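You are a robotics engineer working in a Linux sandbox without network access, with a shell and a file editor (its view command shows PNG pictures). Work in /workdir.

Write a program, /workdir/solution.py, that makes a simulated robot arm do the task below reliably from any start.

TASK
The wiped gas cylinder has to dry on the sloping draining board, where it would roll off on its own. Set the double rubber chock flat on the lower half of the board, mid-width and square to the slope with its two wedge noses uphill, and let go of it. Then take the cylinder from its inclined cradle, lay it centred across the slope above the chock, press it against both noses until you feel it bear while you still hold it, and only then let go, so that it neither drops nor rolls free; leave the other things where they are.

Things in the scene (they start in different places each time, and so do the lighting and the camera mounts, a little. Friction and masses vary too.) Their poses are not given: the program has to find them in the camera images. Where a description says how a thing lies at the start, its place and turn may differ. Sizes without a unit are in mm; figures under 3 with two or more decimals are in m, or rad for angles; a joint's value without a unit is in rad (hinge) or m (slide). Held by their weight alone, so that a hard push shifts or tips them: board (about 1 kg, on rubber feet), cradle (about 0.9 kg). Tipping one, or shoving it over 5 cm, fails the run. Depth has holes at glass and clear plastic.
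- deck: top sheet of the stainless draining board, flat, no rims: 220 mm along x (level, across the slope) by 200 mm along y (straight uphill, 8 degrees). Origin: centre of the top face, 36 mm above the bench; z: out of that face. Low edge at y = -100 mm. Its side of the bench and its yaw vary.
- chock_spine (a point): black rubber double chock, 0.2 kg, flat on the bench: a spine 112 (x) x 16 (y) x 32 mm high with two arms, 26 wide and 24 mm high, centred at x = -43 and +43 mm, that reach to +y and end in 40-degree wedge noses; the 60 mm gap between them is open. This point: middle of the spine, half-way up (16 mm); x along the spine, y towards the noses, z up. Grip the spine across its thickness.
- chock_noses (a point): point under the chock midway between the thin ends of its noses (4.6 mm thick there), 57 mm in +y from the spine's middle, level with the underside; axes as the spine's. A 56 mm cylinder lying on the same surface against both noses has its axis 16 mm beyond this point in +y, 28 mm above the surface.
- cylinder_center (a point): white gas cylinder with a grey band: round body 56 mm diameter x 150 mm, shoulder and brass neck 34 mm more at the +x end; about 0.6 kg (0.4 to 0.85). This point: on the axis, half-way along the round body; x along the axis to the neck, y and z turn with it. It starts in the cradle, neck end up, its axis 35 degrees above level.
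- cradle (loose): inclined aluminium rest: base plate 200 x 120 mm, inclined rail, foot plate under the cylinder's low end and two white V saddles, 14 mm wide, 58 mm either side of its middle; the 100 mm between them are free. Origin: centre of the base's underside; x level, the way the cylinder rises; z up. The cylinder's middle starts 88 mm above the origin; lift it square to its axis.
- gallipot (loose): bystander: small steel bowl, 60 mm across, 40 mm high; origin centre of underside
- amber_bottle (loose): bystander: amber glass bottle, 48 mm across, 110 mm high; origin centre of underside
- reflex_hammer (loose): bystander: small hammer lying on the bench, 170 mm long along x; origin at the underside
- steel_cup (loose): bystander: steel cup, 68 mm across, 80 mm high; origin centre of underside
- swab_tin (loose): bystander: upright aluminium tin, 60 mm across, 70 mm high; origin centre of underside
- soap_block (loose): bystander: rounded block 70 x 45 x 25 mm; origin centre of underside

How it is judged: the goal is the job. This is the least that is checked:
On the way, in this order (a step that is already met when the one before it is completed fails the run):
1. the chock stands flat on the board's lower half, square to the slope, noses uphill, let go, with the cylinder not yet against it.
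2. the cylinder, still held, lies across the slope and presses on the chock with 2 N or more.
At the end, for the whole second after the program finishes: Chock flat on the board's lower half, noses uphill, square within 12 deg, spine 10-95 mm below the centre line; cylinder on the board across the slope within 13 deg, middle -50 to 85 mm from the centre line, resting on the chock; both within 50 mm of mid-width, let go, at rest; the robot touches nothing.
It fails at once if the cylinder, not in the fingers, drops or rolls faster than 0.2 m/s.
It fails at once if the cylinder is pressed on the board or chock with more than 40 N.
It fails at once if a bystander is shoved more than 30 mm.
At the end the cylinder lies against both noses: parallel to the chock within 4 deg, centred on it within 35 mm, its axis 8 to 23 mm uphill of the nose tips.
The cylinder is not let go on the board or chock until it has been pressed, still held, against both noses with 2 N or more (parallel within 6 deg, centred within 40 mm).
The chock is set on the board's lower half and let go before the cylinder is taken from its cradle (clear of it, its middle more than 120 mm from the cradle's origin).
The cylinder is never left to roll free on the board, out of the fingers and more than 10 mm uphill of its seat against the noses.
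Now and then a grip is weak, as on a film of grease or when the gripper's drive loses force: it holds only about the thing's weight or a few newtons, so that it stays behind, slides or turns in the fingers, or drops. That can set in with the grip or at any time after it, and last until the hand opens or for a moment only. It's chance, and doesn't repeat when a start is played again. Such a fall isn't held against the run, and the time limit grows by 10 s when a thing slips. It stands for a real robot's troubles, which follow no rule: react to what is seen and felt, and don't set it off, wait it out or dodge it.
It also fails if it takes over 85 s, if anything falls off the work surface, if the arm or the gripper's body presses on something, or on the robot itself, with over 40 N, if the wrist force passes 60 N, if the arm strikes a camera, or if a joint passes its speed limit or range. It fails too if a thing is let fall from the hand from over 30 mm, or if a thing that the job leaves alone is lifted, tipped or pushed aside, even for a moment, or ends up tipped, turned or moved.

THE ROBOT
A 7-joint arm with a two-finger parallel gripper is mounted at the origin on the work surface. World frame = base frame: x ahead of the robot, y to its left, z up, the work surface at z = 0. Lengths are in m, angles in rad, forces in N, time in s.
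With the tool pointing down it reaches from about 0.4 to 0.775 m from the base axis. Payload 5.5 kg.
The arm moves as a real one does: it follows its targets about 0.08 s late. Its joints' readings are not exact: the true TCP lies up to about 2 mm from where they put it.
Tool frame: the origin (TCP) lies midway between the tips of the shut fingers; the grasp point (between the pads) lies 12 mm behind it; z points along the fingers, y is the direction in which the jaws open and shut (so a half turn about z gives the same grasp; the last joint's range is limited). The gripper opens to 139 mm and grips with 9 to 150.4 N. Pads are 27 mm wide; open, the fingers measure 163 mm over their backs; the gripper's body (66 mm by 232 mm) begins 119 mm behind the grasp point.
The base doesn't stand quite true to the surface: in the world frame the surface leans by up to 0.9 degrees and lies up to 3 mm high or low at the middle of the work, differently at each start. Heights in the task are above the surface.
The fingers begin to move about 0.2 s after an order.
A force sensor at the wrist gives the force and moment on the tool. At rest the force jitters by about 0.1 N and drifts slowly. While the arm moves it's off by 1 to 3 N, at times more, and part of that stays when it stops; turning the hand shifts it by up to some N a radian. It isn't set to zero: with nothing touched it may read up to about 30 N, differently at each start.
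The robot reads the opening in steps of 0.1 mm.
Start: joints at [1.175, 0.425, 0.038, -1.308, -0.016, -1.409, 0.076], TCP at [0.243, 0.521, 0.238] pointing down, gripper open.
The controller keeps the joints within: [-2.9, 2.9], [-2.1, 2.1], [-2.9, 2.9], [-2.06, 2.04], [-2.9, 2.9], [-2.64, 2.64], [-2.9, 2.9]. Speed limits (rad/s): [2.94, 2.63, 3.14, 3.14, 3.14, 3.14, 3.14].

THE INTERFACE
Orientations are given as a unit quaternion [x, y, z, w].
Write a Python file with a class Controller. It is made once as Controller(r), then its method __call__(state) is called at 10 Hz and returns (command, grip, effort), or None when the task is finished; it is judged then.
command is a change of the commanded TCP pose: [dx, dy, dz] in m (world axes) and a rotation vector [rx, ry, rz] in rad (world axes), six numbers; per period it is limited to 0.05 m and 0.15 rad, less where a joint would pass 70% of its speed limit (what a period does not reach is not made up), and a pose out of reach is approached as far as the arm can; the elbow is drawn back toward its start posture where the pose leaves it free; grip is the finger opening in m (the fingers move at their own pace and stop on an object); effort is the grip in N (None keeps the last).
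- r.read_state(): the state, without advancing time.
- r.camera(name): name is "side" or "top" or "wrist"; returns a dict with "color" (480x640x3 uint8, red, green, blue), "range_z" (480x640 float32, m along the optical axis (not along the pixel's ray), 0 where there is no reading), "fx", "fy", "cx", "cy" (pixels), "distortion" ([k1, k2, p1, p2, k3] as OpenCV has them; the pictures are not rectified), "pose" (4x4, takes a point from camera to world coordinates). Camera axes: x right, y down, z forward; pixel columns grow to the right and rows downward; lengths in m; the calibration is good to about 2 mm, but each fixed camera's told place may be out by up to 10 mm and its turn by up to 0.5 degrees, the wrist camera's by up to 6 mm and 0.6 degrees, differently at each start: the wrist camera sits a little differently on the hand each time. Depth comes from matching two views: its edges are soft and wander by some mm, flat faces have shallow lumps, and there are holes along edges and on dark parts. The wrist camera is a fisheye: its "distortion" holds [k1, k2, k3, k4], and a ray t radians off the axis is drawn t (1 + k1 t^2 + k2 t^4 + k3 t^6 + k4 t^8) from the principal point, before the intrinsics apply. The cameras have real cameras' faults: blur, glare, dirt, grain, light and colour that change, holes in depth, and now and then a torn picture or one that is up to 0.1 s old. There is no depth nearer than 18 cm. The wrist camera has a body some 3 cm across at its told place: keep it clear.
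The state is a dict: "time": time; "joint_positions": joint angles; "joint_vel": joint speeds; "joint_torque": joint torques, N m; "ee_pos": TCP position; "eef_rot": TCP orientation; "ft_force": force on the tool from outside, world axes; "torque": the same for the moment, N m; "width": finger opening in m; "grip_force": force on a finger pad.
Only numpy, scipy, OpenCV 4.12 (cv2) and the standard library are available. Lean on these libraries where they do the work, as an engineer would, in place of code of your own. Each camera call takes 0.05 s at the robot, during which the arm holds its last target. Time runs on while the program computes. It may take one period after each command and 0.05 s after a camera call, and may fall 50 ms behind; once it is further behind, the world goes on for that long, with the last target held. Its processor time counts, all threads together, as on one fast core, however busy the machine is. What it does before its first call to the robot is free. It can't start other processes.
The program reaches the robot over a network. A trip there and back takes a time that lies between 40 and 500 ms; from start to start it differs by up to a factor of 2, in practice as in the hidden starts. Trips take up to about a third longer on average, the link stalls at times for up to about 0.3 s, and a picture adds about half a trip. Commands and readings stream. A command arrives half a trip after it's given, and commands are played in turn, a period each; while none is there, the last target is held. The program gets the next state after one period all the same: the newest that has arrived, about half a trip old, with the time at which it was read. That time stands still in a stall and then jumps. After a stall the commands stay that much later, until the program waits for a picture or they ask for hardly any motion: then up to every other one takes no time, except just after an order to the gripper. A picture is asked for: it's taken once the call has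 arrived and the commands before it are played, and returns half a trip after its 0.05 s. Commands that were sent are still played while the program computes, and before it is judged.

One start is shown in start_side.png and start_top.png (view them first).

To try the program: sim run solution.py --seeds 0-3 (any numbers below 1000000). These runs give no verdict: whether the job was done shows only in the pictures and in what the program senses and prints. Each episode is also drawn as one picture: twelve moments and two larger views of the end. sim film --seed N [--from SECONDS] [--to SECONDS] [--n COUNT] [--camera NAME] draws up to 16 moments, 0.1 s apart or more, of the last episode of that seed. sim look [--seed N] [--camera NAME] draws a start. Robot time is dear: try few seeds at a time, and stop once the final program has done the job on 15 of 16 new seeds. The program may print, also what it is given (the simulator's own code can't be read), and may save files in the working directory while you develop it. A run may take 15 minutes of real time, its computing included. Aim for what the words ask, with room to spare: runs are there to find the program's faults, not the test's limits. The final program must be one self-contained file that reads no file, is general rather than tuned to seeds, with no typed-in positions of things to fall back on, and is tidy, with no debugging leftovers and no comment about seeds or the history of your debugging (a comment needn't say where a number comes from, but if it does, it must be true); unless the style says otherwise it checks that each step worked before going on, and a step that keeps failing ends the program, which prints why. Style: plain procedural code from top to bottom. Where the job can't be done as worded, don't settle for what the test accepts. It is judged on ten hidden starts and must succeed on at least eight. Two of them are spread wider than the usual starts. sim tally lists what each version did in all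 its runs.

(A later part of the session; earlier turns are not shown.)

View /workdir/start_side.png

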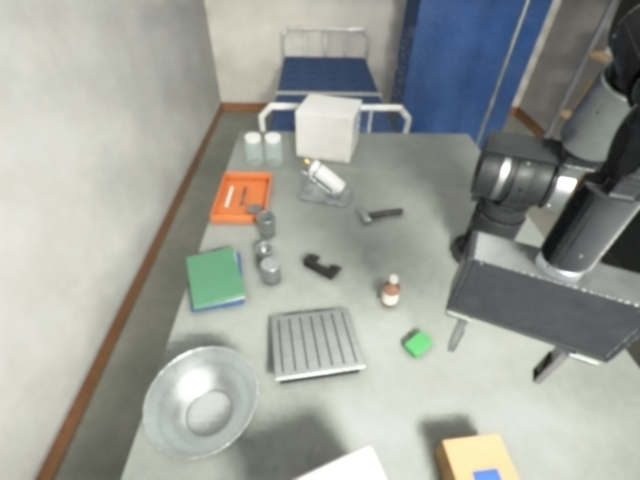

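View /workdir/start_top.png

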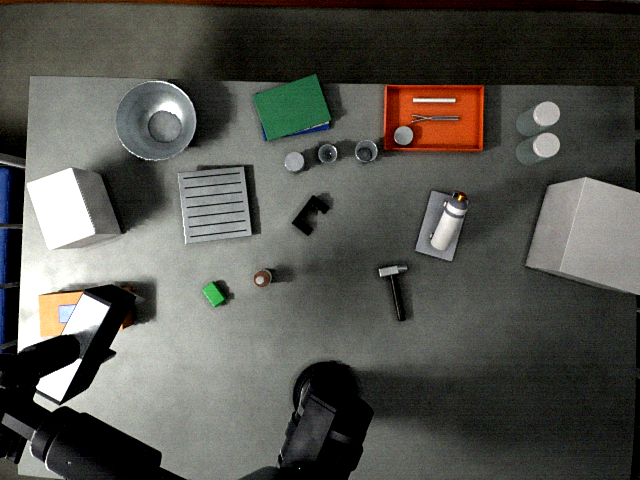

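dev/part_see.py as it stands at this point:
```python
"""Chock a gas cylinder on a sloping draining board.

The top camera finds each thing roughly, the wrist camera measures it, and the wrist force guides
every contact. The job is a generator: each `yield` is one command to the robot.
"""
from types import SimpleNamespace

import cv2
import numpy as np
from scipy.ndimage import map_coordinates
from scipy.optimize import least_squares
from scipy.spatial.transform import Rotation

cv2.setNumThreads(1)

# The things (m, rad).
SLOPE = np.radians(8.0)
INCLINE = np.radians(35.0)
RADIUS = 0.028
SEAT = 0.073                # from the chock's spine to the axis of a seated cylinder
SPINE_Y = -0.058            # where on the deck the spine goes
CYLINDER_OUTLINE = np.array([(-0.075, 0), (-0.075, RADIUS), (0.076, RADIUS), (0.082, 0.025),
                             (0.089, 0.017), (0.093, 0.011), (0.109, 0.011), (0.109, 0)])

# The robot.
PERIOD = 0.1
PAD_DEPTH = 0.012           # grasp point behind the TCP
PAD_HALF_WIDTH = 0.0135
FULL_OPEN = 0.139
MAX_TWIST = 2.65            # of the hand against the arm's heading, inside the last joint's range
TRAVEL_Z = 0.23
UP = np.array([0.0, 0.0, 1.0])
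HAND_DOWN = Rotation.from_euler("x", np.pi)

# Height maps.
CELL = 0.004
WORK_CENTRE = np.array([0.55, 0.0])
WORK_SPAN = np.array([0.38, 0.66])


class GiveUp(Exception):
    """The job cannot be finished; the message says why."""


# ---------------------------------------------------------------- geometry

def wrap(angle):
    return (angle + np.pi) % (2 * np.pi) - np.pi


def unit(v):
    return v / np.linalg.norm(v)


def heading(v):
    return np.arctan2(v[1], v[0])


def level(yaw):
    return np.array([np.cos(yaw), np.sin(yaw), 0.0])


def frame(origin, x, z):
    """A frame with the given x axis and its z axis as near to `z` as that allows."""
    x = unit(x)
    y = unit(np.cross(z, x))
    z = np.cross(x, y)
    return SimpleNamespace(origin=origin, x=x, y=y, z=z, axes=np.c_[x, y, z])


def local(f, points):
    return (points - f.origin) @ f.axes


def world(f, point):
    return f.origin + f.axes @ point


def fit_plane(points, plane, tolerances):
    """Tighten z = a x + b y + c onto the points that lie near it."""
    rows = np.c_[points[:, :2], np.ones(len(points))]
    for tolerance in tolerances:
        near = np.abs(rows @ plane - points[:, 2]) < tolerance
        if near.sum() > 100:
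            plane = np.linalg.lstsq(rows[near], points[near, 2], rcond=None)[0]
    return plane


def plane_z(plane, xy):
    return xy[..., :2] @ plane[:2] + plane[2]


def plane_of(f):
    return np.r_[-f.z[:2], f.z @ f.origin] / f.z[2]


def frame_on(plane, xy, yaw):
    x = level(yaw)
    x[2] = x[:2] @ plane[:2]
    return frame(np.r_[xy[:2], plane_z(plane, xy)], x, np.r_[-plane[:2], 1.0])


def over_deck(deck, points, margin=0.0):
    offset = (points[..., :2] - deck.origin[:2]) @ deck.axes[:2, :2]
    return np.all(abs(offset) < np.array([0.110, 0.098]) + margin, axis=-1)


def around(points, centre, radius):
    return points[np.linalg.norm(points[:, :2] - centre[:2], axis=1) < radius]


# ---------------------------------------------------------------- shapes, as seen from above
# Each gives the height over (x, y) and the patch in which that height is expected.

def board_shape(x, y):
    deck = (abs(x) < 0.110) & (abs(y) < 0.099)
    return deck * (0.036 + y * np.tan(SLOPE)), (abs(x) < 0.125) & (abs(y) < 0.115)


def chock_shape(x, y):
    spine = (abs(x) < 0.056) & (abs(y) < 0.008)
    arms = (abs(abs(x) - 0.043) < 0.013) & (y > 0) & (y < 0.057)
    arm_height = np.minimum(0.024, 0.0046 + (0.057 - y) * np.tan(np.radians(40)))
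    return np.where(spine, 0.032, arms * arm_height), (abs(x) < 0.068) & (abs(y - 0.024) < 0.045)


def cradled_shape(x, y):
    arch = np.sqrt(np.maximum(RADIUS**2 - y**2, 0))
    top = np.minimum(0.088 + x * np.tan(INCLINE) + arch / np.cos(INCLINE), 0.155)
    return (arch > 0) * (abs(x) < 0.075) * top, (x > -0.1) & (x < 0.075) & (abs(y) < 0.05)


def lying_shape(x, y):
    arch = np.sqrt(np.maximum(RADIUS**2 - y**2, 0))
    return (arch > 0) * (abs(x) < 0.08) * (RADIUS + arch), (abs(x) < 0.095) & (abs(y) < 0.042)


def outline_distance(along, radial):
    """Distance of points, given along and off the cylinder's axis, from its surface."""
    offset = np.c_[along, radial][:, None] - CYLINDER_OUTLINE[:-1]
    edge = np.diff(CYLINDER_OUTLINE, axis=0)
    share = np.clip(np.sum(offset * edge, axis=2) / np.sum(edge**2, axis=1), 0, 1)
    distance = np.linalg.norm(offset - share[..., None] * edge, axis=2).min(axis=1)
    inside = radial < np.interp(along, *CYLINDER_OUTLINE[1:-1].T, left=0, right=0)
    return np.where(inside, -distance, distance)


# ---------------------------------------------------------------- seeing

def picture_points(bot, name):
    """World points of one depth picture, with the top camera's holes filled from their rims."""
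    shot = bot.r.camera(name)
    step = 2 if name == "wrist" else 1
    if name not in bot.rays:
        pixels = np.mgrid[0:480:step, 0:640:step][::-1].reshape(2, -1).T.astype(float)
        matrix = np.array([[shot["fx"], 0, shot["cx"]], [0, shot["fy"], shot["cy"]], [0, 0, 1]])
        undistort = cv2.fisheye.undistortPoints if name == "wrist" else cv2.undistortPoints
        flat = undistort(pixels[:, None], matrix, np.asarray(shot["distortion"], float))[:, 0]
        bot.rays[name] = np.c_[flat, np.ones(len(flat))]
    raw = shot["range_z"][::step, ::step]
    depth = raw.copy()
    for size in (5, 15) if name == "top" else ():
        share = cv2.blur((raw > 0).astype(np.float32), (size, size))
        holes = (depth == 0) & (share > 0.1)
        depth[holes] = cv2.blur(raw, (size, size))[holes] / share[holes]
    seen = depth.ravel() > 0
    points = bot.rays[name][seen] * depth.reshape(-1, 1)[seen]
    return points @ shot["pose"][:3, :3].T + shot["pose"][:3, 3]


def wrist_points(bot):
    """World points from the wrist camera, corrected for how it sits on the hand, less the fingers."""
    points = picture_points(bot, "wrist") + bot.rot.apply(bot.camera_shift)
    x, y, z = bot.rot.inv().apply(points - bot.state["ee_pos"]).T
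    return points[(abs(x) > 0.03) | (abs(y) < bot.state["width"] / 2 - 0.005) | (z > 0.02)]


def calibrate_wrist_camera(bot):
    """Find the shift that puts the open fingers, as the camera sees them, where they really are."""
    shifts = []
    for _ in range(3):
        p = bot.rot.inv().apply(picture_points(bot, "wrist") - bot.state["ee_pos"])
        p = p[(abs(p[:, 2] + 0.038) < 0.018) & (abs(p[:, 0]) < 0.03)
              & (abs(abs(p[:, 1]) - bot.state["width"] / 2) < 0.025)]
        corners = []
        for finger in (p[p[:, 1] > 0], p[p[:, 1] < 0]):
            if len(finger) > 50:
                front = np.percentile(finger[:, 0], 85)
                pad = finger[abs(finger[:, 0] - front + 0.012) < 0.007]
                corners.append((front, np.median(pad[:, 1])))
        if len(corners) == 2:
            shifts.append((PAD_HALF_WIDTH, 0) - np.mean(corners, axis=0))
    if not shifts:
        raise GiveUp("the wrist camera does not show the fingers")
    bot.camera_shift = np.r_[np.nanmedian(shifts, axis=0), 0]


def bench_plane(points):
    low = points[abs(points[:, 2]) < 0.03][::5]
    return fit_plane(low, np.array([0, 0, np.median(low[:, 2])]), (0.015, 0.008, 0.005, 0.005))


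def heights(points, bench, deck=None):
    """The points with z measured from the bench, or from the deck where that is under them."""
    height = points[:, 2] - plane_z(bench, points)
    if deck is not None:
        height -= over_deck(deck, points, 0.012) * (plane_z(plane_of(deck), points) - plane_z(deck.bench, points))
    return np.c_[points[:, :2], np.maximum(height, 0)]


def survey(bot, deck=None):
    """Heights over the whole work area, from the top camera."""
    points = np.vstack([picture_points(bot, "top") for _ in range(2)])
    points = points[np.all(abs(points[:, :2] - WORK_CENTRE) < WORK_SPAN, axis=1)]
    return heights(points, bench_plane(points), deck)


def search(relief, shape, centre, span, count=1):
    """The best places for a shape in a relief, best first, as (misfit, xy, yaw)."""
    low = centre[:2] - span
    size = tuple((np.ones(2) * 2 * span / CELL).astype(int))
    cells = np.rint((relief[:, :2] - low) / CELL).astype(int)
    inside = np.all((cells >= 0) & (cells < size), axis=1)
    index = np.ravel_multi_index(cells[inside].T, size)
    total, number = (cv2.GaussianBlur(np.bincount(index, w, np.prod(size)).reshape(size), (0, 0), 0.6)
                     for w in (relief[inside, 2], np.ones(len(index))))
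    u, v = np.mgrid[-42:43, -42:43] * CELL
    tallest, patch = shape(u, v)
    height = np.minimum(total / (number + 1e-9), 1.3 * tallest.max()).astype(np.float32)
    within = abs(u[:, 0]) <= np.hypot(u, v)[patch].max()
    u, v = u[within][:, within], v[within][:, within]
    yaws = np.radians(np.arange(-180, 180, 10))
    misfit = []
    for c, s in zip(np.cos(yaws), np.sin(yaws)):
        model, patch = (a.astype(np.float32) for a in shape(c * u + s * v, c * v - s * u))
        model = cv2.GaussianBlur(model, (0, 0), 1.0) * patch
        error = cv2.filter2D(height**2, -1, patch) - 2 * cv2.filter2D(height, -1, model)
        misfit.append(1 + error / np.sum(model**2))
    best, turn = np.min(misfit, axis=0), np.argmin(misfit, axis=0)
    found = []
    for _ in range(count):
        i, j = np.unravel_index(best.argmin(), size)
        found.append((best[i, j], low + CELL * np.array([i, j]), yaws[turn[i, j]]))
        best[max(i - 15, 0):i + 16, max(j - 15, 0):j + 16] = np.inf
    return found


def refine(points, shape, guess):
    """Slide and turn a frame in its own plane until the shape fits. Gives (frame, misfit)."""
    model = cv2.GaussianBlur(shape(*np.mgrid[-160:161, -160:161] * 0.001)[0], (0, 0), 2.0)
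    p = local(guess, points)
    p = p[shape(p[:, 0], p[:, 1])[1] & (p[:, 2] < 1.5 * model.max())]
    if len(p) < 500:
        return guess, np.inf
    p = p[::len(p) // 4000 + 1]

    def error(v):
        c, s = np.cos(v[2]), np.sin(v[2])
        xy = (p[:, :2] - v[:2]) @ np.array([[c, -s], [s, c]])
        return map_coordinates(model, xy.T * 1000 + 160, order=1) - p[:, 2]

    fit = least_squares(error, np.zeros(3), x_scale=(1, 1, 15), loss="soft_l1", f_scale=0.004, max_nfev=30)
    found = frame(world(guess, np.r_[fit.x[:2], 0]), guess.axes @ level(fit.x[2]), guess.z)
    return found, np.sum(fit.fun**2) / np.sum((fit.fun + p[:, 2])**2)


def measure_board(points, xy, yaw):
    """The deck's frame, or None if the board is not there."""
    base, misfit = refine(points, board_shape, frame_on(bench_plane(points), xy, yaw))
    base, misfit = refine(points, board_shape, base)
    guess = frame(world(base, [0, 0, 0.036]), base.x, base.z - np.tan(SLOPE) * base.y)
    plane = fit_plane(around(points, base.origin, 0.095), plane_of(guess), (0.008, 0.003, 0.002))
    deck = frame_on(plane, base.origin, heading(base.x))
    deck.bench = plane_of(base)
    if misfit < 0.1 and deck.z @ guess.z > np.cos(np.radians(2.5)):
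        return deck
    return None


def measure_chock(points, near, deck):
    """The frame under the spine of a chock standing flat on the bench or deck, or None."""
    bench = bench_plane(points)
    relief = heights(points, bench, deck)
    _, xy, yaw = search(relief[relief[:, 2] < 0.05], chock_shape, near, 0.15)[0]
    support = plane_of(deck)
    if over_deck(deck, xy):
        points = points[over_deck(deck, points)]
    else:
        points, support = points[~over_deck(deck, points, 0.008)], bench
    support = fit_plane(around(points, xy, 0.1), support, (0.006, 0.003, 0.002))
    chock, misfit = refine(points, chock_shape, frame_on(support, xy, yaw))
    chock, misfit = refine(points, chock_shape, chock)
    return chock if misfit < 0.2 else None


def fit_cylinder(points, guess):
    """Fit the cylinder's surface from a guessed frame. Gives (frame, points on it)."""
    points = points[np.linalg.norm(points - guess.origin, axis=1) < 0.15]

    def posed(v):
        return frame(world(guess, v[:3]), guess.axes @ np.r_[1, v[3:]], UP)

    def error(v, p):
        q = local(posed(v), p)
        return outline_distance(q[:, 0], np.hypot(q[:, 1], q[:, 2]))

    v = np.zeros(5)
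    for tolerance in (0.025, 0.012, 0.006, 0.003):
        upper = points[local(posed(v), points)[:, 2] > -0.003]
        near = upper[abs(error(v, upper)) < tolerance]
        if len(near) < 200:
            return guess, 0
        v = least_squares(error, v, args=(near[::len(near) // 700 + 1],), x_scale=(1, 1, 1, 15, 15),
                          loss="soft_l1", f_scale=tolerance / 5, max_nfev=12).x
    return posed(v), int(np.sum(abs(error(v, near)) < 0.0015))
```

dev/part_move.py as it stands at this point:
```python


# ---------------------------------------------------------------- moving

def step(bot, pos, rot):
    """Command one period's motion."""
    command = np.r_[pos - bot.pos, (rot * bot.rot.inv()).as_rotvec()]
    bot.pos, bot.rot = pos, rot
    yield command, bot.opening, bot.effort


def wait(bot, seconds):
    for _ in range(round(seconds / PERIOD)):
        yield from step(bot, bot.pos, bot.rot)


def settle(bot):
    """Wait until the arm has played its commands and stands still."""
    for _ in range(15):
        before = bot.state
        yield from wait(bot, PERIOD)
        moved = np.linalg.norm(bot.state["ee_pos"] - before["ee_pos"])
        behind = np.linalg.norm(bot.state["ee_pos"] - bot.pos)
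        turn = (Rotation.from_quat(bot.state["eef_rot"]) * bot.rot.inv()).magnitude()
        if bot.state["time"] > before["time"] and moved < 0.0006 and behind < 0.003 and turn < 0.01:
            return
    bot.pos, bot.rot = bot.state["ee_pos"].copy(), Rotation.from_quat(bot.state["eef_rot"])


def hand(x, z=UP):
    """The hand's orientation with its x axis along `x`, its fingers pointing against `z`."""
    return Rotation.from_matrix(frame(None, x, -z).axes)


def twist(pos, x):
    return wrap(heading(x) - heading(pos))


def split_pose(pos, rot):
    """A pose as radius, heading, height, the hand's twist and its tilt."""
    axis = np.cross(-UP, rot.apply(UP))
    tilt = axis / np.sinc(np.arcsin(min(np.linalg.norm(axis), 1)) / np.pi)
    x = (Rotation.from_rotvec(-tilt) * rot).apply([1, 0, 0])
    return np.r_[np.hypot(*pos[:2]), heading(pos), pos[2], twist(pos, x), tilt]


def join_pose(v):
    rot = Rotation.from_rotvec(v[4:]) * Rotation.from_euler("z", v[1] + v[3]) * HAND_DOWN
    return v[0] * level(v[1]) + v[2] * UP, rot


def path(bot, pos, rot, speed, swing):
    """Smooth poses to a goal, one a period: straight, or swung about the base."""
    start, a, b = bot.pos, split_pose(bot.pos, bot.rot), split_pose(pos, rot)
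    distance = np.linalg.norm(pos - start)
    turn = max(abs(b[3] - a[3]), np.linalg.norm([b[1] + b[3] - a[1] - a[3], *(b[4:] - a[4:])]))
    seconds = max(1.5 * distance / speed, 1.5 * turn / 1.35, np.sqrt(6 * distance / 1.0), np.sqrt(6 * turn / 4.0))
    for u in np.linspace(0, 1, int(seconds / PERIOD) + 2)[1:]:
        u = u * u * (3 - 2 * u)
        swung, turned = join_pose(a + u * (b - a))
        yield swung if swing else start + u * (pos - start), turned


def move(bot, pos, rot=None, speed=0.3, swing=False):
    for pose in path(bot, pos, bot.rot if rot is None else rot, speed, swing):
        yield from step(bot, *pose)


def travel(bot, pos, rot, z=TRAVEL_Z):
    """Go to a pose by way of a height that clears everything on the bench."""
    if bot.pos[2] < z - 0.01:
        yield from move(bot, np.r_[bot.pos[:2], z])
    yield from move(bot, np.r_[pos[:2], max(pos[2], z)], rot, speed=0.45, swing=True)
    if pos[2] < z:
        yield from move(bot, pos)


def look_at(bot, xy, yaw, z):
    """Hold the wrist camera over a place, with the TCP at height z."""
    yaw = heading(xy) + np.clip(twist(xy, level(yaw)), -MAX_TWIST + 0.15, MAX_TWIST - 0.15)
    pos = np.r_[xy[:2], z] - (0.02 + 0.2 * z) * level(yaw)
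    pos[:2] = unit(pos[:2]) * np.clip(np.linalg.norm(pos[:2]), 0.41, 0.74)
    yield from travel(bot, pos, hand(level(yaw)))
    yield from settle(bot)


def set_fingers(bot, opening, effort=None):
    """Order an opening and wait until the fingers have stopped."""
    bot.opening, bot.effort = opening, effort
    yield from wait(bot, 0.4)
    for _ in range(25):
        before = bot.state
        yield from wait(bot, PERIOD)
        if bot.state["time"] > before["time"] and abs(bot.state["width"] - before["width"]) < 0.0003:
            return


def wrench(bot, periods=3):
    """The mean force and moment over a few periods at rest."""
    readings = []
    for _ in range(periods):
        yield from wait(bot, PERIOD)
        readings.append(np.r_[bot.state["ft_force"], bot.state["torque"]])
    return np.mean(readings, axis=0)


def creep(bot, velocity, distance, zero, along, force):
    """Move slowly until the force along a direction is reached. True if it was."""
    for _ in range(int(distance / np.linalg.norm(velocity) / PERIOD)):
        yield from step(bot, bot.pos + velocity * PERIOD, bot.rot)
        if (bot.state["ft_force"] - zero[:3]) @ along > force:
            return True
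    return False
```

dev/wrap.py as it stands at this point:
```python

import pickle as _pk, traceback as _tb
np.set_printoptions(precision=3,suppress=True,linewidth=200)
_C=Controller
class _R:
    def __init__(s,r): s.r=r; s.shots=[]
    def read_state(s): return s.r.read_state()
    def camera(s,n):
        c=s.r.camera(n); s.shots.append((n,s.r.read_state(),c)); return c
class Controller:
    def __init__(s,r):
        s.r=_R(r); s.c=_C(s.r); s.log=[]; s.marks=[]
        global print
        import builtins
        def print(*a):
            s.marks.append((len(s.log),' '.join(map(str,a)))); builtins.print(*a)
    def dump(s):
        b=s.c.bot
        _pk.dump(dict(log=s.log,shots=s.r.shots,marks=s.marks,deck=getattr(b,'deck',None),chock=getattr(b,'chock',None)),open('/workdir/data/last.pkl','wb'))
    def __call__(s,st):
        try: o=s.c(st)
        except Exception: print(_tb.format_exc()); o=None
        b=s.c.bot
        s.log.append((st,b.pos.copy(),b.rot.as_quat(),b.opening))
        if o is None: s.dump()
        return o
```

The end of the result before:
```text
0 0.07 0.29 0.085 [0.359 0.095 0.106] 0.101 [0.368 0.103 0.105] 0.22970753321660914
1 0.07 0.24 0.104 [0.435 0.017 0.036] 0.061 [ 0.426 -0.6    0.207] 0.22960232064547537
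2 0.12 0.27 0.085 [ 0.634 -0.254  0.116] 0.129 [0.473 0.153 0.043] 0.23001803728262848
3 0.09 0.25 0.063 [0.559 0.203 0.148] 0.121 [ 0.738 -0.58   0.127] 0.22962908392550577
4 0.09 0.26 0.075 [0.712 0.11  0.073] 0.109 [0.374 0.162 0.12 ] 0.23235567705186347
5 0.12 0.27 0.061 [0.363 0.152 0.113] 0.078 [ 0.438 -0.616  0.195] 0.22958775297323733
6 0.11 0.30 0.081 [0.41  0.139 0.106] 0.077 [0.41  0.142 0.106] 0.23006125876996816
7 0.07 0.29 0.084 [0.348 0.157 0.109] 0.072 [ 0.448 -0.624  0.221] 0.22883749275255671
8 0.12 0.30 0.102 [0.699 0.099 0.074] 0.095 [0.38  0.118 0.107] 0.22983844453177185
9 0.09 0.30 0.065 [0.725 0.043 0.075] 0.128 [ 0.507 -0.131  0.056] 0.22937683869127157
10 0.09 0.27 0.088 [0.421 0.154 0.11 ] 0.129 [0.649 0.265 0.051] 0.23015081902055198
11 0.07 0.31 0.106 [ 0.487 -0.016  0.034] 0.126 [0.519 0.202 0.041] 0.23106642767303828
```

```bash
cd /workdir; python3 - <<'E'
s=open('dev/part_see.py').read()
s=s.replace('''SPINE_Y = -0.058            # where on the deck the spine goes
''','''NOSE_SLOPE = np.tan(np.radians(40))
''').replace("(0.057 - y) * np.tan(np.radians(40))","(0.057 - y) * NOSE_SLOPE")
s=s.replace('''PAD_DEPTH = 0.012           # grasp point behind the TCP
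PAD_HALF_WIDTH = 0.0135
FULL_OPEN = 0.139
''','''PAD_HALF_WIDTH = 0.0135
SENSOR_BACK = 0.285         # force sensor behind the TCP
''').replace("TRAVEL_Z = 0.23","TRAVEL_Z = 0.21")
s=s.replace('''# Height maps.
''','''# The grips: a hold is the thing's origin ahead of and above the TCP, and its pitch in the hand.
CHOCK_HOLD = np.array([0.0, -0.009, 0.0])
CHOCK_OPEN = 0.042
CHOCK_EFFORT = 50.0
CYLINDER_HOLD = np.array([0.0, 0.016, 0.0])
CYLINDER_OPEN = 0.084
CYLINDER_EFFORT = 90.0
PRESS = 7.0                 # N, on the noses

# Height maps.
''')
s=s.replace('''# ---------------------------------------------------------------- geometry
''','''class Slipped(Exception):
    """The thing has left the fingers."""


# ---------------------------------------------------------------- geometry
''')
s=s.replace('''    shot = bot.r.camera(name)
''','''    shot = bot.r.camera(name)
    bot.state = bot.r.read_state()
''')
s=s.replace("p[:, 2] < 1.5 * model.max()","p[:, 2] < model.max() + 0.009")
s=s.replace("relief[relief[:, 2] < 0.05], chock_shape, near, 0.15","relief[relief[:, 2] < 0.042], chock_shape, near, 0.2")
s=s.replace('''        error = cv2.filter2D(height**2, -1, patch) - 2 * cv2.filter2D(height, -1, model)
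''','''        error = (cv2.filter2D(height**2, -1, patch, borderType=cv2.BORDER_CONSTANT)
                 - 2 * cv2.filter2D(height, -1, model, borderType=cv2.BORDER_CONSTANT))
''')
s=s.replace("Gives (frame, points on it).","Gives (frame, mm² of it seen from above).")
s=s.replace('''    return posed(v), int(np.sum(abs(error(v, near)) < 0.0015))
''','''    on_surface = local(posed(v), near[abs(error(v, near)) < 0.0015])
    return posed(v), 25 * len(np.unique(np.rint(on_surface[:, :2] / 0.005), axis=0))


def measure_cylinder(points, near, deck):
    """The frame of the cylinder, in its cradle or lying anywhere near, or None."""
    bench = bench_plane(points)
    relief = heights(points, bench, deck)
    _, xy, yaw = search(relief, cradled_shape, near, 0.15)[0]
    cradled = frame(np.r_[xy, plane_z(bench, xy) + 0.088], level(yaw) + np.tan(INCLINE) * UP, UP)
    fits = [fit_cylinder(points, cradled)]
    if fits[0][1] < 6500:
        for _, xy, yaw in search(relief, lying_shape, near, 0.3, 2):
            top = around(points, xy, 0.012)[:, 2]
            if len(top):
                centre = np.r_[xy, np.median(top) - RADIUS]
                fits += [fit_cylinder(points, frame(centre, end * level(yaw), UP)) for end in (1, -1)]
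    cylinder, area = max(fits, key=lambda fit: fit[1])
    return cylinder if area > 5000 else None


def hand_frame(bot):
    """Origin at the TCP, x as the tool's, z back along the fingers."""
    axes = Rotation.from_quat(bot.state["eef_rot"]).as_matrix()
    return frame(bot.state["ee_pos"], axes[:, 0], -axes[:, 2])


def see_chock_hold(bot):
    """How the chock lies in the hand, from the top of its spine ahead of the fingers."""
    p = local(hand_frame(bot), wrist_points(bot))
    p = p[(abs(p[:, 1]) < 0.004) & (p[:, 0] > 0.02) & (p[:, 0] < 0.046) & (abs(p[:, 2] - 0.02) < 0.04)]
    if len(p) < 30:
        return CHOCK_HOLD
    rise, top = least_squares(lambda v: v[0] * p[:, 0] + v[1] - p[:, 2], [0, 0.023],
                              loss="soft_l1", f_scale=0.001).x
    pitch = np.arctan(rise)
    hold = np.array([0.032 * np.sin(pitch), top - 0.032 * np.cos(pitch), pitch])
    return CHOCK_HOLD if abs(pitch) < 0.09 and abs(hold[1] - CHOCK_HOLD[1]) < 0.004 else hold


def see_cylinder_hold(bot, end, hold):
    """How the cylinder lies in the hand, its neck toward `end` (+1 or -1), or None."""
    for _ in range(2):
        points, grip = wrist_points(bot), hand_frame(bot)
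        for pitch in hold[2] + np.array([0, -0.5, 0.4, -1.0]):
            guess = frame(world(grip, [hold[0], 0, hold[1]]),
                          end * grip.axes @ [np.cos(pitch), 0, np.sin(pitch)], UP)
            cylinder, area = fit_cylinder(points, guess)
            centre, axis = local(grip, cylinder.origin), end * cylinder.x @ grip.axes
            if area > 1200 and abs(centre[1]) < 0.004 and abs(axis[1]) < 0.06:
                return np.array([centre[0], centre[2], np.arctan2(axis[2], axis[0])])
    return None
''')
open('dev/part_see.py','w').write(s)
E
cat > dev/part_move.py <<'E'


# ---------------------------------------------------------------- moving

def step(bot, pos, rot):
    """Command one period's motion, and notice if the fingers have lost what they held."""
    command = np.r_[pos - bot.pos, (rot * bot.rot.inv()).as_rotvec()]
    bot.pos, bot.rot = pos, rot
    before = bot.state["time"]
    yield command, bot.opening, bot.effort
    bot.fresh = bot.state["time"] > before + 0.05
    if bot.state["width"] < bot.held_width - 0.004:
        bot.held_width = 0.0
        raise Slipped


def wait(bot, seconds):
    for _ in range(round(seconds / PERIOD)):
        yield from step(bot, bot.pos, bot.rot)


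def settle(bot):
    """Wait until the arm stands still at its target. If it never gets there, start from where it is."""
    for _ in range(16):
        before = bot.state["ee_pos"]
        yield from wait(bot, PERIOD)
        moved = np.linalg.norm(bot.state["ee_pos"] - before)
        behind = np.linalg.norm(bot.state["ee_pos"] - bot.pos)
        turn = (Rotation.from_quat(bot.state["eef_rot"]) * bot.rot.inv()).magnitude()
        if bot.fresh and moved < 0.0006 and behind < 0.002 and turn < 0.008:
            return True
    bot.pos, bot.rot = bot.state["ee_pos"].copy(), Rotation.from_quat(bot.state["eef_rot"])
    return False


def hand(x, z=UP):
    """The hand's orientation with its x axis along `x`, its fingers pointing against `z`."""
    return Rotation.from_matrix(frame(None, x, -z).axes)


def hand_pose(thing, end, hold, above=0.0):
    """The hand's pose that has a held thing at (or above) a frame, hand's x along `end` times its x."""
    c, s = np.cos(hold[2]), np.sin(hold[2])
    x, z = c * end * thing.x - s * thing.z, s * end * thing.x + c * thing.z
    return thing.origin + above * thing.z - hold[0] * x - hold[1] * z, hand(x, z)


def twist(pos, x):
    return wrap(heading(x) - heading(pos))


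def forward_end(thing):
    """+1 or -1: the end of a thing's x axis that points away from the robot."""
    return 1 if abs(twist(thing.origin, thing.x)) < np.pi / 2 else -1


def split_pose(pos, rot):
    """A pose as radius, heading, height, the hand's twist and its tilt."""
    axis = np.cross(-UP, rot.apply(UP))
    tilt = axis / np.sinc(np.arcsin(min(np.linalg.norm(axis), 1)) / np.pi)
    x = (Rotation.from_rotvec(-tilt) * rot).apply([1, 0, 0])
    return np.r_[np.hypot(*pos[:2]), heading(pos), pos[2], twist(pos, x), tilt]


def join_pose(v):
    rot = Rotation.from_rotvec(v[4:]) * Rotation.from_euler("z", v[1] + v[3]) * HAND_DOWN
    return v[0] * level(v[1]) + v[2] * UP, rot


def move(bot, pos, rot=None, speed=0.3, swing=False):
    """Move smoothly to a pose: straight, or swung about the base."""
    start, a = bot.pos, split_pose(bot.pos, bot.rot)
    change = split_pose(pos, bot.rot if rot is None else rot) - a
    distance = np.linalg.norm(pos - start)
    turn = max(abs(change[3]), np.linalg.norm([change[1] + change[3], *change[4:]]))
    seconds = max(1.5 * distance / speed, 1.1 * turn, np.sqrt(6 * distance), np.sqrt(1.5 * turn))
    for u in np.linspace(0, 1, int(seconds / PERIOD) + 2)[1:]:
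        u = u * u * (3 - 2 * u)
        swung, turned = join_pose(a + u * change)
        yield from step(bot, swung if swing else start + u * (pos - start), turned)


def reach(bot, pos, rot, speed=0.3):
    """Move straight to a pose and make sure that the arm is there."""
    for _ in range(3):
        if np.linalg.norm(pos - bot.pos) > 1e-6 or (rot * bot.rot.inv()).magnitude() > 1e-6:
            yield from move(bot, pos, rot, speed)
        if (yield from settle(bot)):
            return
    raise GiveUp(f"the arm does not reach {np.round(pos, 3)}")


def travel(bot, xy, rot, z):
    """Rise to height z, or at least to the travelling height, then swing over a place."""
    if bot.pos[2] < min(z, TRAVEL_Z) - 0.01:
        yield from move(bot, np.r_[bot.pos[:2], min(z, TRAVEL_Z)])
    yield from move(bot, np.r_[xy[:2], z], rot, speed=0.45, swing=True)


def clear_height(relief, start, goal):
    """The TCP height at which the chock and the hand clear everything on the swing between two places."""
    radii = np.linspace(np.hypot(*start[:2]), np.hypot(*goal[:2]), 15)
    way = radii[:, None] * np.array([level(a) for a in np.linspace(heading(start), heading(goal), 15)])
    tall = relief[relief[:, 2] > 0.02]
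    gap = np.linalg.norm(tall[:, None, :2] - way[:, :2], axis=2).min(axis=1)
    needed = np.r_[tall[gap < 0.115, 2] + 0.045, tall[gap < 0.155, 2] - 0.09, np.full(5, 0.10)]
    return min(np.sort(needed)[-5], TRAVEL_Z)


def look_at(bot, xy, yaw, z):
    """Hold the wrist camera over a place, with the TCP at height z."""
    yaw = heading(xy) + np.clip(twist(xy, level(yaw)), -MAX_TWIST + 0.15, MAX_TWIST - 0.15)
    spot = xy[:2] - 0.065 * level(yaw)[:2]
    spot = unit(spot) * np.clip(np.linalg.norm(spot), 0.41, 0.73)
    yield from travel(bot, spot, hand(level(yaw)), z)
    yield from settle(bot)


def set_fingers(bot, opening, effort=None):
    """Order an opening and wait until the fingers have stopped."""
    bot.opening, bot.effort, bot.held_width = opening, effort, 0.0
    start = bot.state["width"]
    for n in range(25):
        before = bot.state["width"]
        yield from wait(bot, PERIOD)
        begun = abs(bot.state["width"] - start) > 0.002 or n > 10
        if begun and bot.fresh and abs(bot.state["width"] - before) < 0.001:
            return


def grasp(bot, width, effort):
    """Shut the fingers on a thing of known width."""
    yield from set_fingers(bot, 0.0, effort)
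    if abs(bot.state["width"] - width) > 0.004:
        raise Slipped
    bot.held_width = bot.state["width"]


# ---------------------------------------------------------------- feeling

def wrench(bot):
    return np.r_[bot.state["ft_force"], bot.state["torque"]]


def tare(bot):
    """Take the force and moment at rest as zero."""
    readings = []
    for _ in range(3):
        yield from wait(bot, PERIOD)
        readings.append(wrench(bot))
    bot.zero = np.mean(readings, axis=0)


def felt(bot):
    return (wrench(bot) - bot.zero)[:3]


def creep(bot, direction, speed, distance, force):
    """Move slowly until a force resists. The arm is stiff, so it holds while no readings arrive."""
    start = bot.pos
    while (bot.pos - start) @ direction < distance:
        yield from step(bot, bot.pos + direction * speed * PERIOD * bot.fresh, bot.rot)
        if -felt(bot) @ direction > force:
            return True
    return False


def touch_down(bot, normal, speed, distance):
    """Lower the held thing until it touches. Gives the TCP's place then, or None."""
    yield from tare(bot)
    if not (yield from creep(bot, -normal, speed, distance, 1.8)):
        return None
    touch = bot.state["ee_pos"]
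    yield from step(bot, bot.pos + normal * speed * 0.3, bot.rot)
    return touch


def bear_down(bot, normal, drift=0.0):
    """One period of holding the pressing force along a normal, while drifting sideways."""
    advance = np.clip((PRESS - felt(bot) @ normal) * 1.2e-5, -0.0004, 0.0001)
    yield from step(bot, bot.pos + (drift - advance * normal) * bot.fresh, bot.rot)
E
cat > dev/part_job.py <<'E'


# ---------------------------------------------------------------- the job

def find(bot, name, guesses, shapes, measure, z, deck):
    """Look at each guessed (xy, yaw) with the wrist camera; failing that, search the bench anew."""
    for searched in (False, True):
        if searched:
            yield from travel(bot, bot.home[0], bot.home[1], bot.home[0][2])
            yield from settle(bot)
            bot.relief = survey(bot, deck)
            places = [p for shape in shapes for p in search(bot.relief, shape, WORK_CENTRE, WORK_SPAN, 3)]
            guesses = [p[1:] for p in sorted(places, key=lambda p: p[0])[:3]]
        for xy, yaw in guesses:
            yield from look_at(bot, xy, yaw, z)
            for _ in range(2):
                found = measure(wrist_points(bot), xy, yaw)
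                if found is not None:
                    return found
    raise GiveUp(f"the {name} cannot be found")


def find_chock(bot, guesses, deck):
    return (yield from find(bot, "chock, standing flat,", guesses, [chock_shape],
                            lambda points, xy, _: measure_chock(points, xy, deck), TRAVEL_Z, deck))


def find_cylinder(bot, guesses, deck):
    return (yield from find(bot, "cylinder", guesses, [cradled_shape, lying_shape],
                            lambda points, xy, _: measure_cylinder(points, xy, deck), 0.24, deck))


def here(bot):
    """Where the hand is, as a guess at where a thing that it let go of lies."""
    return [(bot.state["ee_pos"][:2], heading(hand_frame(bot).x))]


def chock_site(bot, deck):
    """The chock's place on the lower half of the deck, as low as leaves room for the gripper's body."""
    for y in (-0.058, -0.045, -0.032):
        site = frame(world(deck, [0, y, 0]), deck.x, deck.z)
        p = local(site, bot.relief)
        if np.sum((abs(p[:, 0]) < 0.055) & (abs(p[:, 1]) < 0.136) & (p[:, 2] > 0.125) & (p[:, 2] < 0.3)) < 10:
            break
    return site


def chock_end(xy, yaw, site):
    """+1 or -1: which way round to grip the chock, so that the wrist's range allows the turn."""
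    def overrun(end):
        pick, place = abs(twist(xy, end * level(yaw))), abs(twist(site.origin, end * site.x))
        return pick > MAX_TWIST, max(place, MAX_TWIST), abs(pick - place) + place
    return min((1, -1), key=overrun)


def chock_is_set(chock, deck, slack=1.0):
    x, y, z = local(deck, chock.origin)
    square = abs(wrap(heading(chock.x) - heading(deck.x))) < np.radians(4) * slack
    return square and abs(x) < 0.016 * slack and abs(y + 0.05) < 0.022 + 0.008 * slack and abs(z) < 0.006


def carry_chock(bot, chock, site):
    """Pick the chock up by its spine, set it down at the site and let go."""
    end = chock_end(chock.origin, heading(chock.x), site)
    wanted = twist(site.origin, end * site.x)
    short = np.clip(wanted, -MAX_TWIST, MAX_TWIST) - wanted
    goal = frame(site.origin, site.axes @ level(short), site.z)

    bot.opening = CHOCK_OPEN
    pos, rot = hand_pose(chock, end, CHOCK_HOLD)
    yield from move(bot, np.r_[pos[:2], TRAVEL_Z - 0.02], rot)
    yield from move(bot, pos + 0.04 * chock.z)
    yield from reach(bot, pos, rot, speed=0.08)
    yield from grasp(bot, 0.016, CHOCK_EFFORT)

    pos, rot = hand_pose(goal, end, CHOCK_HOLD)
    yield from travel(bot, pos, rot, clear_height(bot.relief, bot.pos, pos))
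    yield from settle(bot)
    hold = see_chock_hold(bot)
    hold = np.r_[hold[:2], np.clip(hold[2], -0.5, 0.5)]
    margin = 0.005 if np.array_equal(hold, CHOCK_HOLD) else 0.012
    yield from reach(bot, *hand_pose(goal, end, hold, margin), speed=0.12)
    if (yield from touch_down(bot, site.z, 0.003, margin + 0.009)) is None:
        print("the chock did not bear on the board")
    yield from set_fingers(bot, CHOCK_OPEN)


def set_chock(bot, chock, deck):
    """Move the chock until the camera finds it standing as it should."""
    site = chock_site(bot, deck)
    for _ in range(5):
        try:
            yield from carry_chock(bot, chock, site)
        except Slipped:
            print("the chock slipped from the fingers")
            yield from set_fingers(bot, CHOCK_OPEN)
        chock = yield from find_chock(bot, here(bot), deck)
        if chock_is_set(chock, deck):
            return chock
        print("the chock is not in its place yet")
    raise GiveUp("the chock could not be set on the board")


def take_cylinder(bot, cylinder, deck):
    """Grip the cylinder and lift it a little, square to its axis. Gives (end, hold); no hold if it slid."""
    end = forward_end(cylinder)
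    lying = frame(cylinder.origin, cylinder.x, deck.z if over_deck(deck, cylinder.origin) else UP)
    bot.opening = CYLINDER_OPEN
    yield from move(bot, *hand_pose(lying, end, CYLINDER_HOLD, 0.12))
    yield from reach(bot, *hand_pose(lying, end, CYLINDER_HOLD), speed=0.18)
    yield from grasp(bot, 2 * RADIUS, CYLINDER_EFFORT)
    yield from reach(bot, *hand_pose(lying, end, CYLINDER_HOLD, 0.014), speed=0.05)

    hold = see_cylinder_hold(bot, end, CYLINDER_HOLD)
    firm = bot.state["grip_force"] > CYLINDER_EFFORT / 2
    if firm and hold is not None and np.all(abs(hold - CYLINDER_HOLD) < (0.008, 0.004, 0.06)):
        yield from move(bot, bot.pos + 0.04 * lying.z)
        return end, hold
    print("the grip on the cylinder is weak: putting it back")
    if hold is not None and hold[1] > CYLINDER_HOLD[1] - 0.010:
        yield from reach(bot, *hand_pose(lying, end, hold, 0.003), speed=0.03)
    yield from touch_down(bot, lying.z, 0.0025, 0.015)
    yield from set_fingers(bot, CYLINDER_OPEN)
    yield from move(bot, bot.pos + 0.05 * lying.z)
    return end, None


def lay_cylinder(bot, end, hold, chock):
    """Lay the held cylinder on the deck just above the noses. Gives the TCP's place as it touches."""
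    facing = forward_end(chock)

    def pose(above):
        aside = hold[0] * np.cos(hold[2]) + hold[1] * np.sin(hold[2])
        aside -= np.clip(aside, -0.01, 0.01)  # the lower finger must stay between the chock's arms
        bed = frame(world(chock, [facing * aside, SEAT + 0.004, RADIUS]), chock.x, chock.z)
        return hand_pose(bed, facing, hold, above)

    yield from travel(bot, *pose(0.14), TRAVEL_Z)
    yield from settle(bot)
    for above in (0.015, 0.003):
        hold = see_cylinder_hold(bot, end, hold)
        if hold is None or abs(hold[2]) > 0.8:
            raise GiveUp("the cylinder has turned too far in the fingers to be laid down")
        yield from reach(bot, *pose(above), speed=0.22 if above > 0.01 else 0.03)
    touch = yield from touch_down(bot, chock.z, 0.002, 0.012)
    if touch is None:
        raise GiveUp("the cylinder does not touch the board")
    return touch


def press_cylinder(bot, chock, touch):
    """Press the held cylinder on both noses, then ease it down them into its seat.

    Pushed along the deck, the light chock would slide before it bore much. So the cylinder is
    pressed down on the noses a hair above the deck, which pins the chock, and whatever force is
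    felt then is the noses'.
    """
    def height():
        return (bot.state["ee_pos"] - touch) @ chock.z

    for _ in range(3):
        yield from move(bot, bot.pos + (0.0018 - (bot.pos - touch) @ chock.z) * chock.z, speed=0.008)
        yield from wait(bot, 0.3)
        yield from tare(bot)
        yield from creep(bot, -chock.y, 0.005, 0.014, 0.9)
        loads = []
        for _ in range(35):
            yield from bear_down(bot, chock.z)
            if felt(bot) @ chock.z > 0.6 * PRESS and bot.fresh:
                loads.append(wrench(bot) - bot.zero)
            if len(loads) == 4:
                break
        if len(loads) < 4 or height() < 0.0005:
            continue
        force, moment = np.split(np.mean(loads, axis=0), 2)
        grip = hand_frame(bot)
        lever = local(chock, world(grip, [0, 0, SENSOR_BACK])) - [0, 0, 0.006]
        force, moment = force @ chock.axes, moment @ chock.axes
        load_x = -(moment + np.cross(lever, force))[1] / force[2]
        print(f"the noses bear {np.linalg.norm(force):.1f} N, {1000 * load_x:.0f} mm off the chock's middle")
        if abs(load_x) < 0.025:
            break
    else:
        raise GiveUp("the cylinder could not be pressed against both noses")

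    down_the_noses = 0.0001 * (chock.y - NOSE_SLOPE * chock.z)
    for _ in range(round(height() / NOSE_SLOPE / 0.0001) + 3):
        yield from bear_down(bot, chock.z, down_the_noses)
        if height() < 0.0002:
            break


def cylinder_is_seated(cylinder, chock):
    x, y, z = local(chock, cylinder.origin)
    parallel = abs(cylinder.x @ chock.x) > np.cos(np.radians(3.5))
    return parallel and abs(x) < 0.025 and -0.015 < y - SEAT < 0.005 and abs(z - RADIUS) < 0.005


def seat_cylinder(bot, cylinder, chock, deck):
    """Move the cylinder until it has been pressed on the chock and the camera finds it seated."""
    for _ in range(5):
        pressed = False
        try:
            end, hold = yield from take_cylinder(bot, cylinder, deck)
            if hold is not None:
                touch = yield from lay_cylinder(bot, end, hold, chock)
                yield from press_cylinder(bot, chock, touch)
                yield from set_fingers(bot, CYLINDER_OPEN - 0.006)
                pressed = True
        except Slipped:
            print("the cylinder slipped from the fingers")
            yield from set_fingers(bot, CYLINDER_OPEN)
        guesses = here(bot)
        cylinder = yield from find_cylinder(bot, guesses, deck)
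        if pressed and cylinder_is_seated(cylinder, chock):
            return
        if min(np.linalg.norm(xy - deck.origin[:2]) for xy in (guesses[0][0], cylinder.origin[:2])) < 0.22:
            chock = yield from find_chock(bot, [(chock.origin, heading(forward_end(chock) * chock.x))], deck)
            if not chock_is_set(chock, deck, slack=2.2) and not over_deck(deck, cylinder.origin):
                chock = yield from set_chock(bot, chock, deck)
            yield from look_at(bot, cylinder.origin, heading(forward_end(cylinder) * cylinder.x), TRAVEL_Z)
    raise GiveUp("the cylinder could not be seated against the chock")


def job(bot):
    calibrate_wrist_camera(bot)
    bot.relief = survey(bot)
    guesses = [p[1:] for p in search(bot.relief, board_shape, WORK_CENTRE, WORK_SPAN)]
    deck = yield from find(bot, "board", guesses, [board_shape], measure_board, 0.24, None)

    bench_only = bot.relief[~over_deck(deck, bot.relief, 0.015)]
    guesses = [(xy, heading(chock_end(xy, yaw, deck) * level(yaw)))
               for _, xy, yaw in search(bench_only, chock_shape, WORK_CENTRE, WORK_SPAN, 2)]
    chock = yield from find_chock(bot, guesses, deck)
    chock = yield from set_chock(bot, chock, deck)

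    guesses = [p[1:] for p in search(bench_only, cradled_shape, WORK_CENTRE, WORK_SPAN)]
    cylinder = yield from find_cylinder(bot, guesses, deck)
    yield from seat_cylinder(bot, cylinder, chock, deck)
    print("done: the cylinder rests against the chock")


class Controller:
    def __init__(self, r):
        state = r.read_state()
        pos, rot = state["ee_pos"].copy(), Rotation.from_quat(state["eef_rot"])
        self.bot = SimpleNamespace(
            r=r, state=state, fresh=True,                       # fresh: the state is a new reading
            pos=pos, rot=rot, home=(pos, rot),                  # the commanded pose, and the first one
            opening=state["width"], effort=None, held_width=0.0,
            zero=np.zeros(6), rays={}, camera_shift=np.zeros(3), relief=None)
        self.job = job(self.bot)

    def __call__(self, state):
        self.bot.state = state
        try:
            return next(self.job, None)
        except GiveUp as reason:
            print(f"stopped: {reason}")
            return None
E
cat > dev/wrap.py <<'E'

import pickle as _pk, traceback as _tb, builtins as _b, os as _os, inspect as _i
np.set_printoptions(precision=3,suppress=True,linewidth=200)
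_C=Controller
_S={}
def print(*a):
    s=_S['c']; m='%.1f '%s.c.bot.state['time']+' '.join(map(str,a)); s.marks.append((len(s.log),m)); _b.print(m)
def _spy(name,fmt):
    f=globals()[name]
    if _i.isgeneratorfunction(f):
        def g(*a,**k):
            s=_S['c']; s.marks.append((len(s.log),'> '+name))
            o=yield from f(*a,**k); t=fmt(o,*a)
            if t: print(' .',name,t)
            return o
    else:
        def g(*a,**k):
            o=f(*a,**k); t=fmt(o,*a)
            if t: print(' .',name,t)
            return o
    globals()[name]=g
def _fr(o): return 'None' if o is None else '%s yaw %.1f'%(o.origin,np.degrees(heading(o.x)))
def _keep(k,o):
    if o is not None: _S[k]=o
_spy('measure_board',lambda o,*a:_keep('deck',o) or _fr(o))
_spy('measure_chock',lambda o,*a:_keep('chock',o) or _fr(o)+('' if o is None or not over_deck(a[2],o.origin) else ' ON DECK %s %.1f'%(local(a[2],o.origin),np.degrees(wrap(heading(o.x)-heading(a[2].x))))))
_spy('measure_cylinder',lambda o,*a:_fr(o)+('' if o is None or not over_deck(a[2],o.origin) else ' VS CHOCK %s %.1f'%(local(_S['chock'],o.origin),np.degrees(np.arcsin(o.x@_S['chock'].y)))))
_spy('see_chock_hold',lambda o,*a:'' if o is CHOCK_HOLD else str(o))
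_spy('see_cylinder_hold',lambda o,*a:str(o))
for _n in('touch_down','creep','grasp','set_fingers','press_cylinder','tare','travel'): _spy(_n,lambda *a:'')
class _R:
    def __init__(s,r): s.r=r; s.shots=[]
    def read_state(s): return s.r.read_state()
    def camera(s,n):
        c=s.r.camera(n); s.shots.append((n,s.r.read_state(),c)); return c
def _inject(s,o): return o
class Controller:
    def __init__(s,r):
        s.r=_R(r); s.c=_C(s.r); s.log=[]; s.marks=[]; _S['c']=s; s.weak=False
    def dump(s,full):
        _pk.dump(dict(log=s.log,shots=s.r.shots if full else [],marks=s.marks,deck=_S.get('deck'),chock=_S.get('chock')),open('/workdir/data/last.pkl','wb'))
    def __call__(s,st):
        try: o=s.c(st)
        except Exception: print(_tb.format_exc()); o=None
        b=s.c.bot
        weak=b.held_width>0 and st['grip_force']<0.8*(b.effort or 0)
        if weak!=s.weak: print(' . grip force',st['grip_force'],'weak',weak); s.weak=weak
        s.log.append((st,b.pos.copy(),b.rot.as_quat(),b.opening))
        if o is None: s.dump(True)
        elif len(s.log)%40==0: s.dump(False)
        return o and _inject(s,o)
E
cat > dev/go.sh <<'E'
#!/bin/bash
cd /workdir
cat dev/part_see.py dev/part_move.py dev/part_job.py > solution.py
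cat solution.py dev/wrap.py $INJ > dev/exp.py
for s in "$@"; do sim run dev/exp.py --seeds $s-$s | grep -v '^1 run\|printed:'; mv data/last.pkl data/r$s.pkl; done
E
chmod +x dev/go.sh; dev/go.sh 2 3 6 8
```

```text
seed 2: ran (43.91 s, 1.53 s of it while the program computed)
  peaks (forces smoothed over 0.04 s; joint_speed as a share of its limit): {'wrist_N': 16.61, 'joint_speed': 0.51}
    3.3  . measure_board [0.481 0.172 0.036] yaw -11.9
    5.7  . measure_chock [ 0.59  -0.059 -0.002] yaw 31.7
    18.2  . measure_chock [0.468 0.115 0.027] yaw -12.0 ON DECK [-0.001 -0.059 -0.   ] -0.1
    21.4  . measure_cylinder [ 0.62  -0.278  0.084] yaw 3.7
    25.4  . see_cylinder_hold [ 0.001  0.016 -0.002]
    29.0  . see_cylinder_hold [-0.     0.015  0.039]
    30.8  . see_cylinder_hold [-0.001  0.015  0.038]
    37.2 the noses bear 13.5 N, -3 mm off the chock's middle
    42.4  . measure_cylinder [0.481 0.18  0.065] yaw -12.3 VS CHOCK [-0.001  0.071  0.028] -0.3
    42.4 done: the cylinder rests against the chock
seed 2 drawn, picture: /workdir/pics/film_21_2.png
seed 3: ran (47.82 s, 1.43 s of it while the program computed)
  peaks (forces smoothed over 0.04 s; joint_speed as a share of its limit): {'wrist_N': 13.38, 'joint_speed': 0.7}
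    4.4  . measure_board [ 0.613 -0.298  0.038] yaw 2.8
    6.6  . measure_chock [0.624 0.049 0.002] yaw 57.3
    19.7  . measure_chock [ 0.615 -0.354  0.03 ] yaw 2.5 ON DECK [-0.001 -0.056  0.   ] -0.2
    22.6  . measure_cylinder [0.509 0.26  0.089] yaw -27.9
    26.9  . see_cylinder_hold [-0.     0.016 -0.002]
    32.0  . see_cylinder_hold [ 0.     0.016 -0.003]
    33.5  . see_cylinder_hold [-0.     0.016 -0.003]
    41.2 the noses bear 9.8 N, 5 mm off the chock's middle
    46.3  . measure_cylinder [ 0.611 -0.287  0.067] yaw 2.8 VS CHOCK [-0.001  0.072  0.027] 0.3
    46.3 done: the cylinder rests against the chock
seed 3 drawn, picture: /workdir/pics/film_22_3.png
seed 6: ran (57.46 s, 1.48 s of it while the program computed)
  peaks (forces smoothed over 0.04 s; joint_speed as a share of its limit): {'wrist_N': 23.84, 'joint_speed': 0.45}
    2.9  . measure_board [0.508 0.355 0.045] yaw -3.5
    4.9  . measure_chock [0.521 0.147 0.008] yaw -172.0
    8.5  . grip force 16.696665287017822 weak True
    8.6  . grip force 50.00011682510376 weak False
    12.7  . see_chock_hold [-0.001 -0.014 -0.022]
    21.6  . measure_chock [0.503 0.298 0.038] yaw -3.1 ON DECK [-0.001 -0.058  0.001] 0.4
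    26.1  . measure_cylinder [ 0.546 -0.283  0.095] yaw -12.6
    30.1  . see_cylinder_hold [-0.003  0.017 -0.002]
    34.2  . see_cylinder_hold [-0.003  0.016 -0.002]
    35.8  . see_cylinder_hold [-0.003  0.017 -0.005]
    43.1 the noses bear 7.6 N, -44 mm off the chock's middle
    48.1 the noses bear 9.9 N, 36 mm off the chock's middle
    50.8 the noses bear 5.9 N, 1 mm off the chock's middle
    56.0  . measure_cylinder [0.505 0.355 0.073] yaw -2.4 VS CHOCK [-0.001  0.062  0.027] 0.7
    56.0 done: the cylinder rests against the chock
seed 6 drawn, picture: /workdir/pics/film_23_6.png
seed 8: ran (69.92 s, 1.65 s of it while the program computed)
  peaks (forces smoothed over 0.04 s; joint_speed as a share of its limit): {'wrist_N': 11.69, 'joint_speed': 0.51}
    3.3  . measure_board [0.454 0.336 0.039] yaw 8.7
    5.5  . measure_chock [0.52  0.165 0.002] yaw -139.5
    8.9  . grip force 13.205833286046982 weak True
    9.2  . grip force 50.01779079437256 weak False
    13.0  . see_chock_hold [ 0.    -0.015  0.006]
    22.3  . measure_chock [0.462 0.281 0.031] yaw 2.3 ON DECK [-0.001 -0.056 -0.   ] -6.4
    22.3 the chock is not in its place yet
    28.5  . grip force 7.169945910573006 weak True
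    28.8 the chock slipped from the fingers
    28.8  . grip force 0.0 weak False
    31.3  . measure_chock [0.462 0.283 0.031] yaw 1.8 ON DECK [-0.001 -0.054 -0.   ] -6.9
    31.3 the chock is not in its place yet
    42.9  . measure_chock [0.463 0.28  0.031] yaw 8.5 ON DECK [ 0.    -0.058 -0.   ] -0.3
    46.0  . measure_cylinder [ 0.56  -0.287  0.09 ] yaw 6.0
    50.1  . see_cylinder_hold [-0.001  0.016 -0.003]
    54.1  . see_cylinder_hold [-0.001  0.016  0.   ]
    55.6  . see_cylinder_hold [-0.001  0.015 -0.001]
    62.9 the noses bear 9.1 N, -8 mm off the chock's middle
    68.4  . measure_cylinder [0.452 0.346 0.068] yaw 8.1 VS CHOCK [-0.001  0.072  0.028] -0.3
    68.4 done: the cylinder rests against the chock
seed 8 drawn, picture: /workdir/pics/film_24_8.png
```

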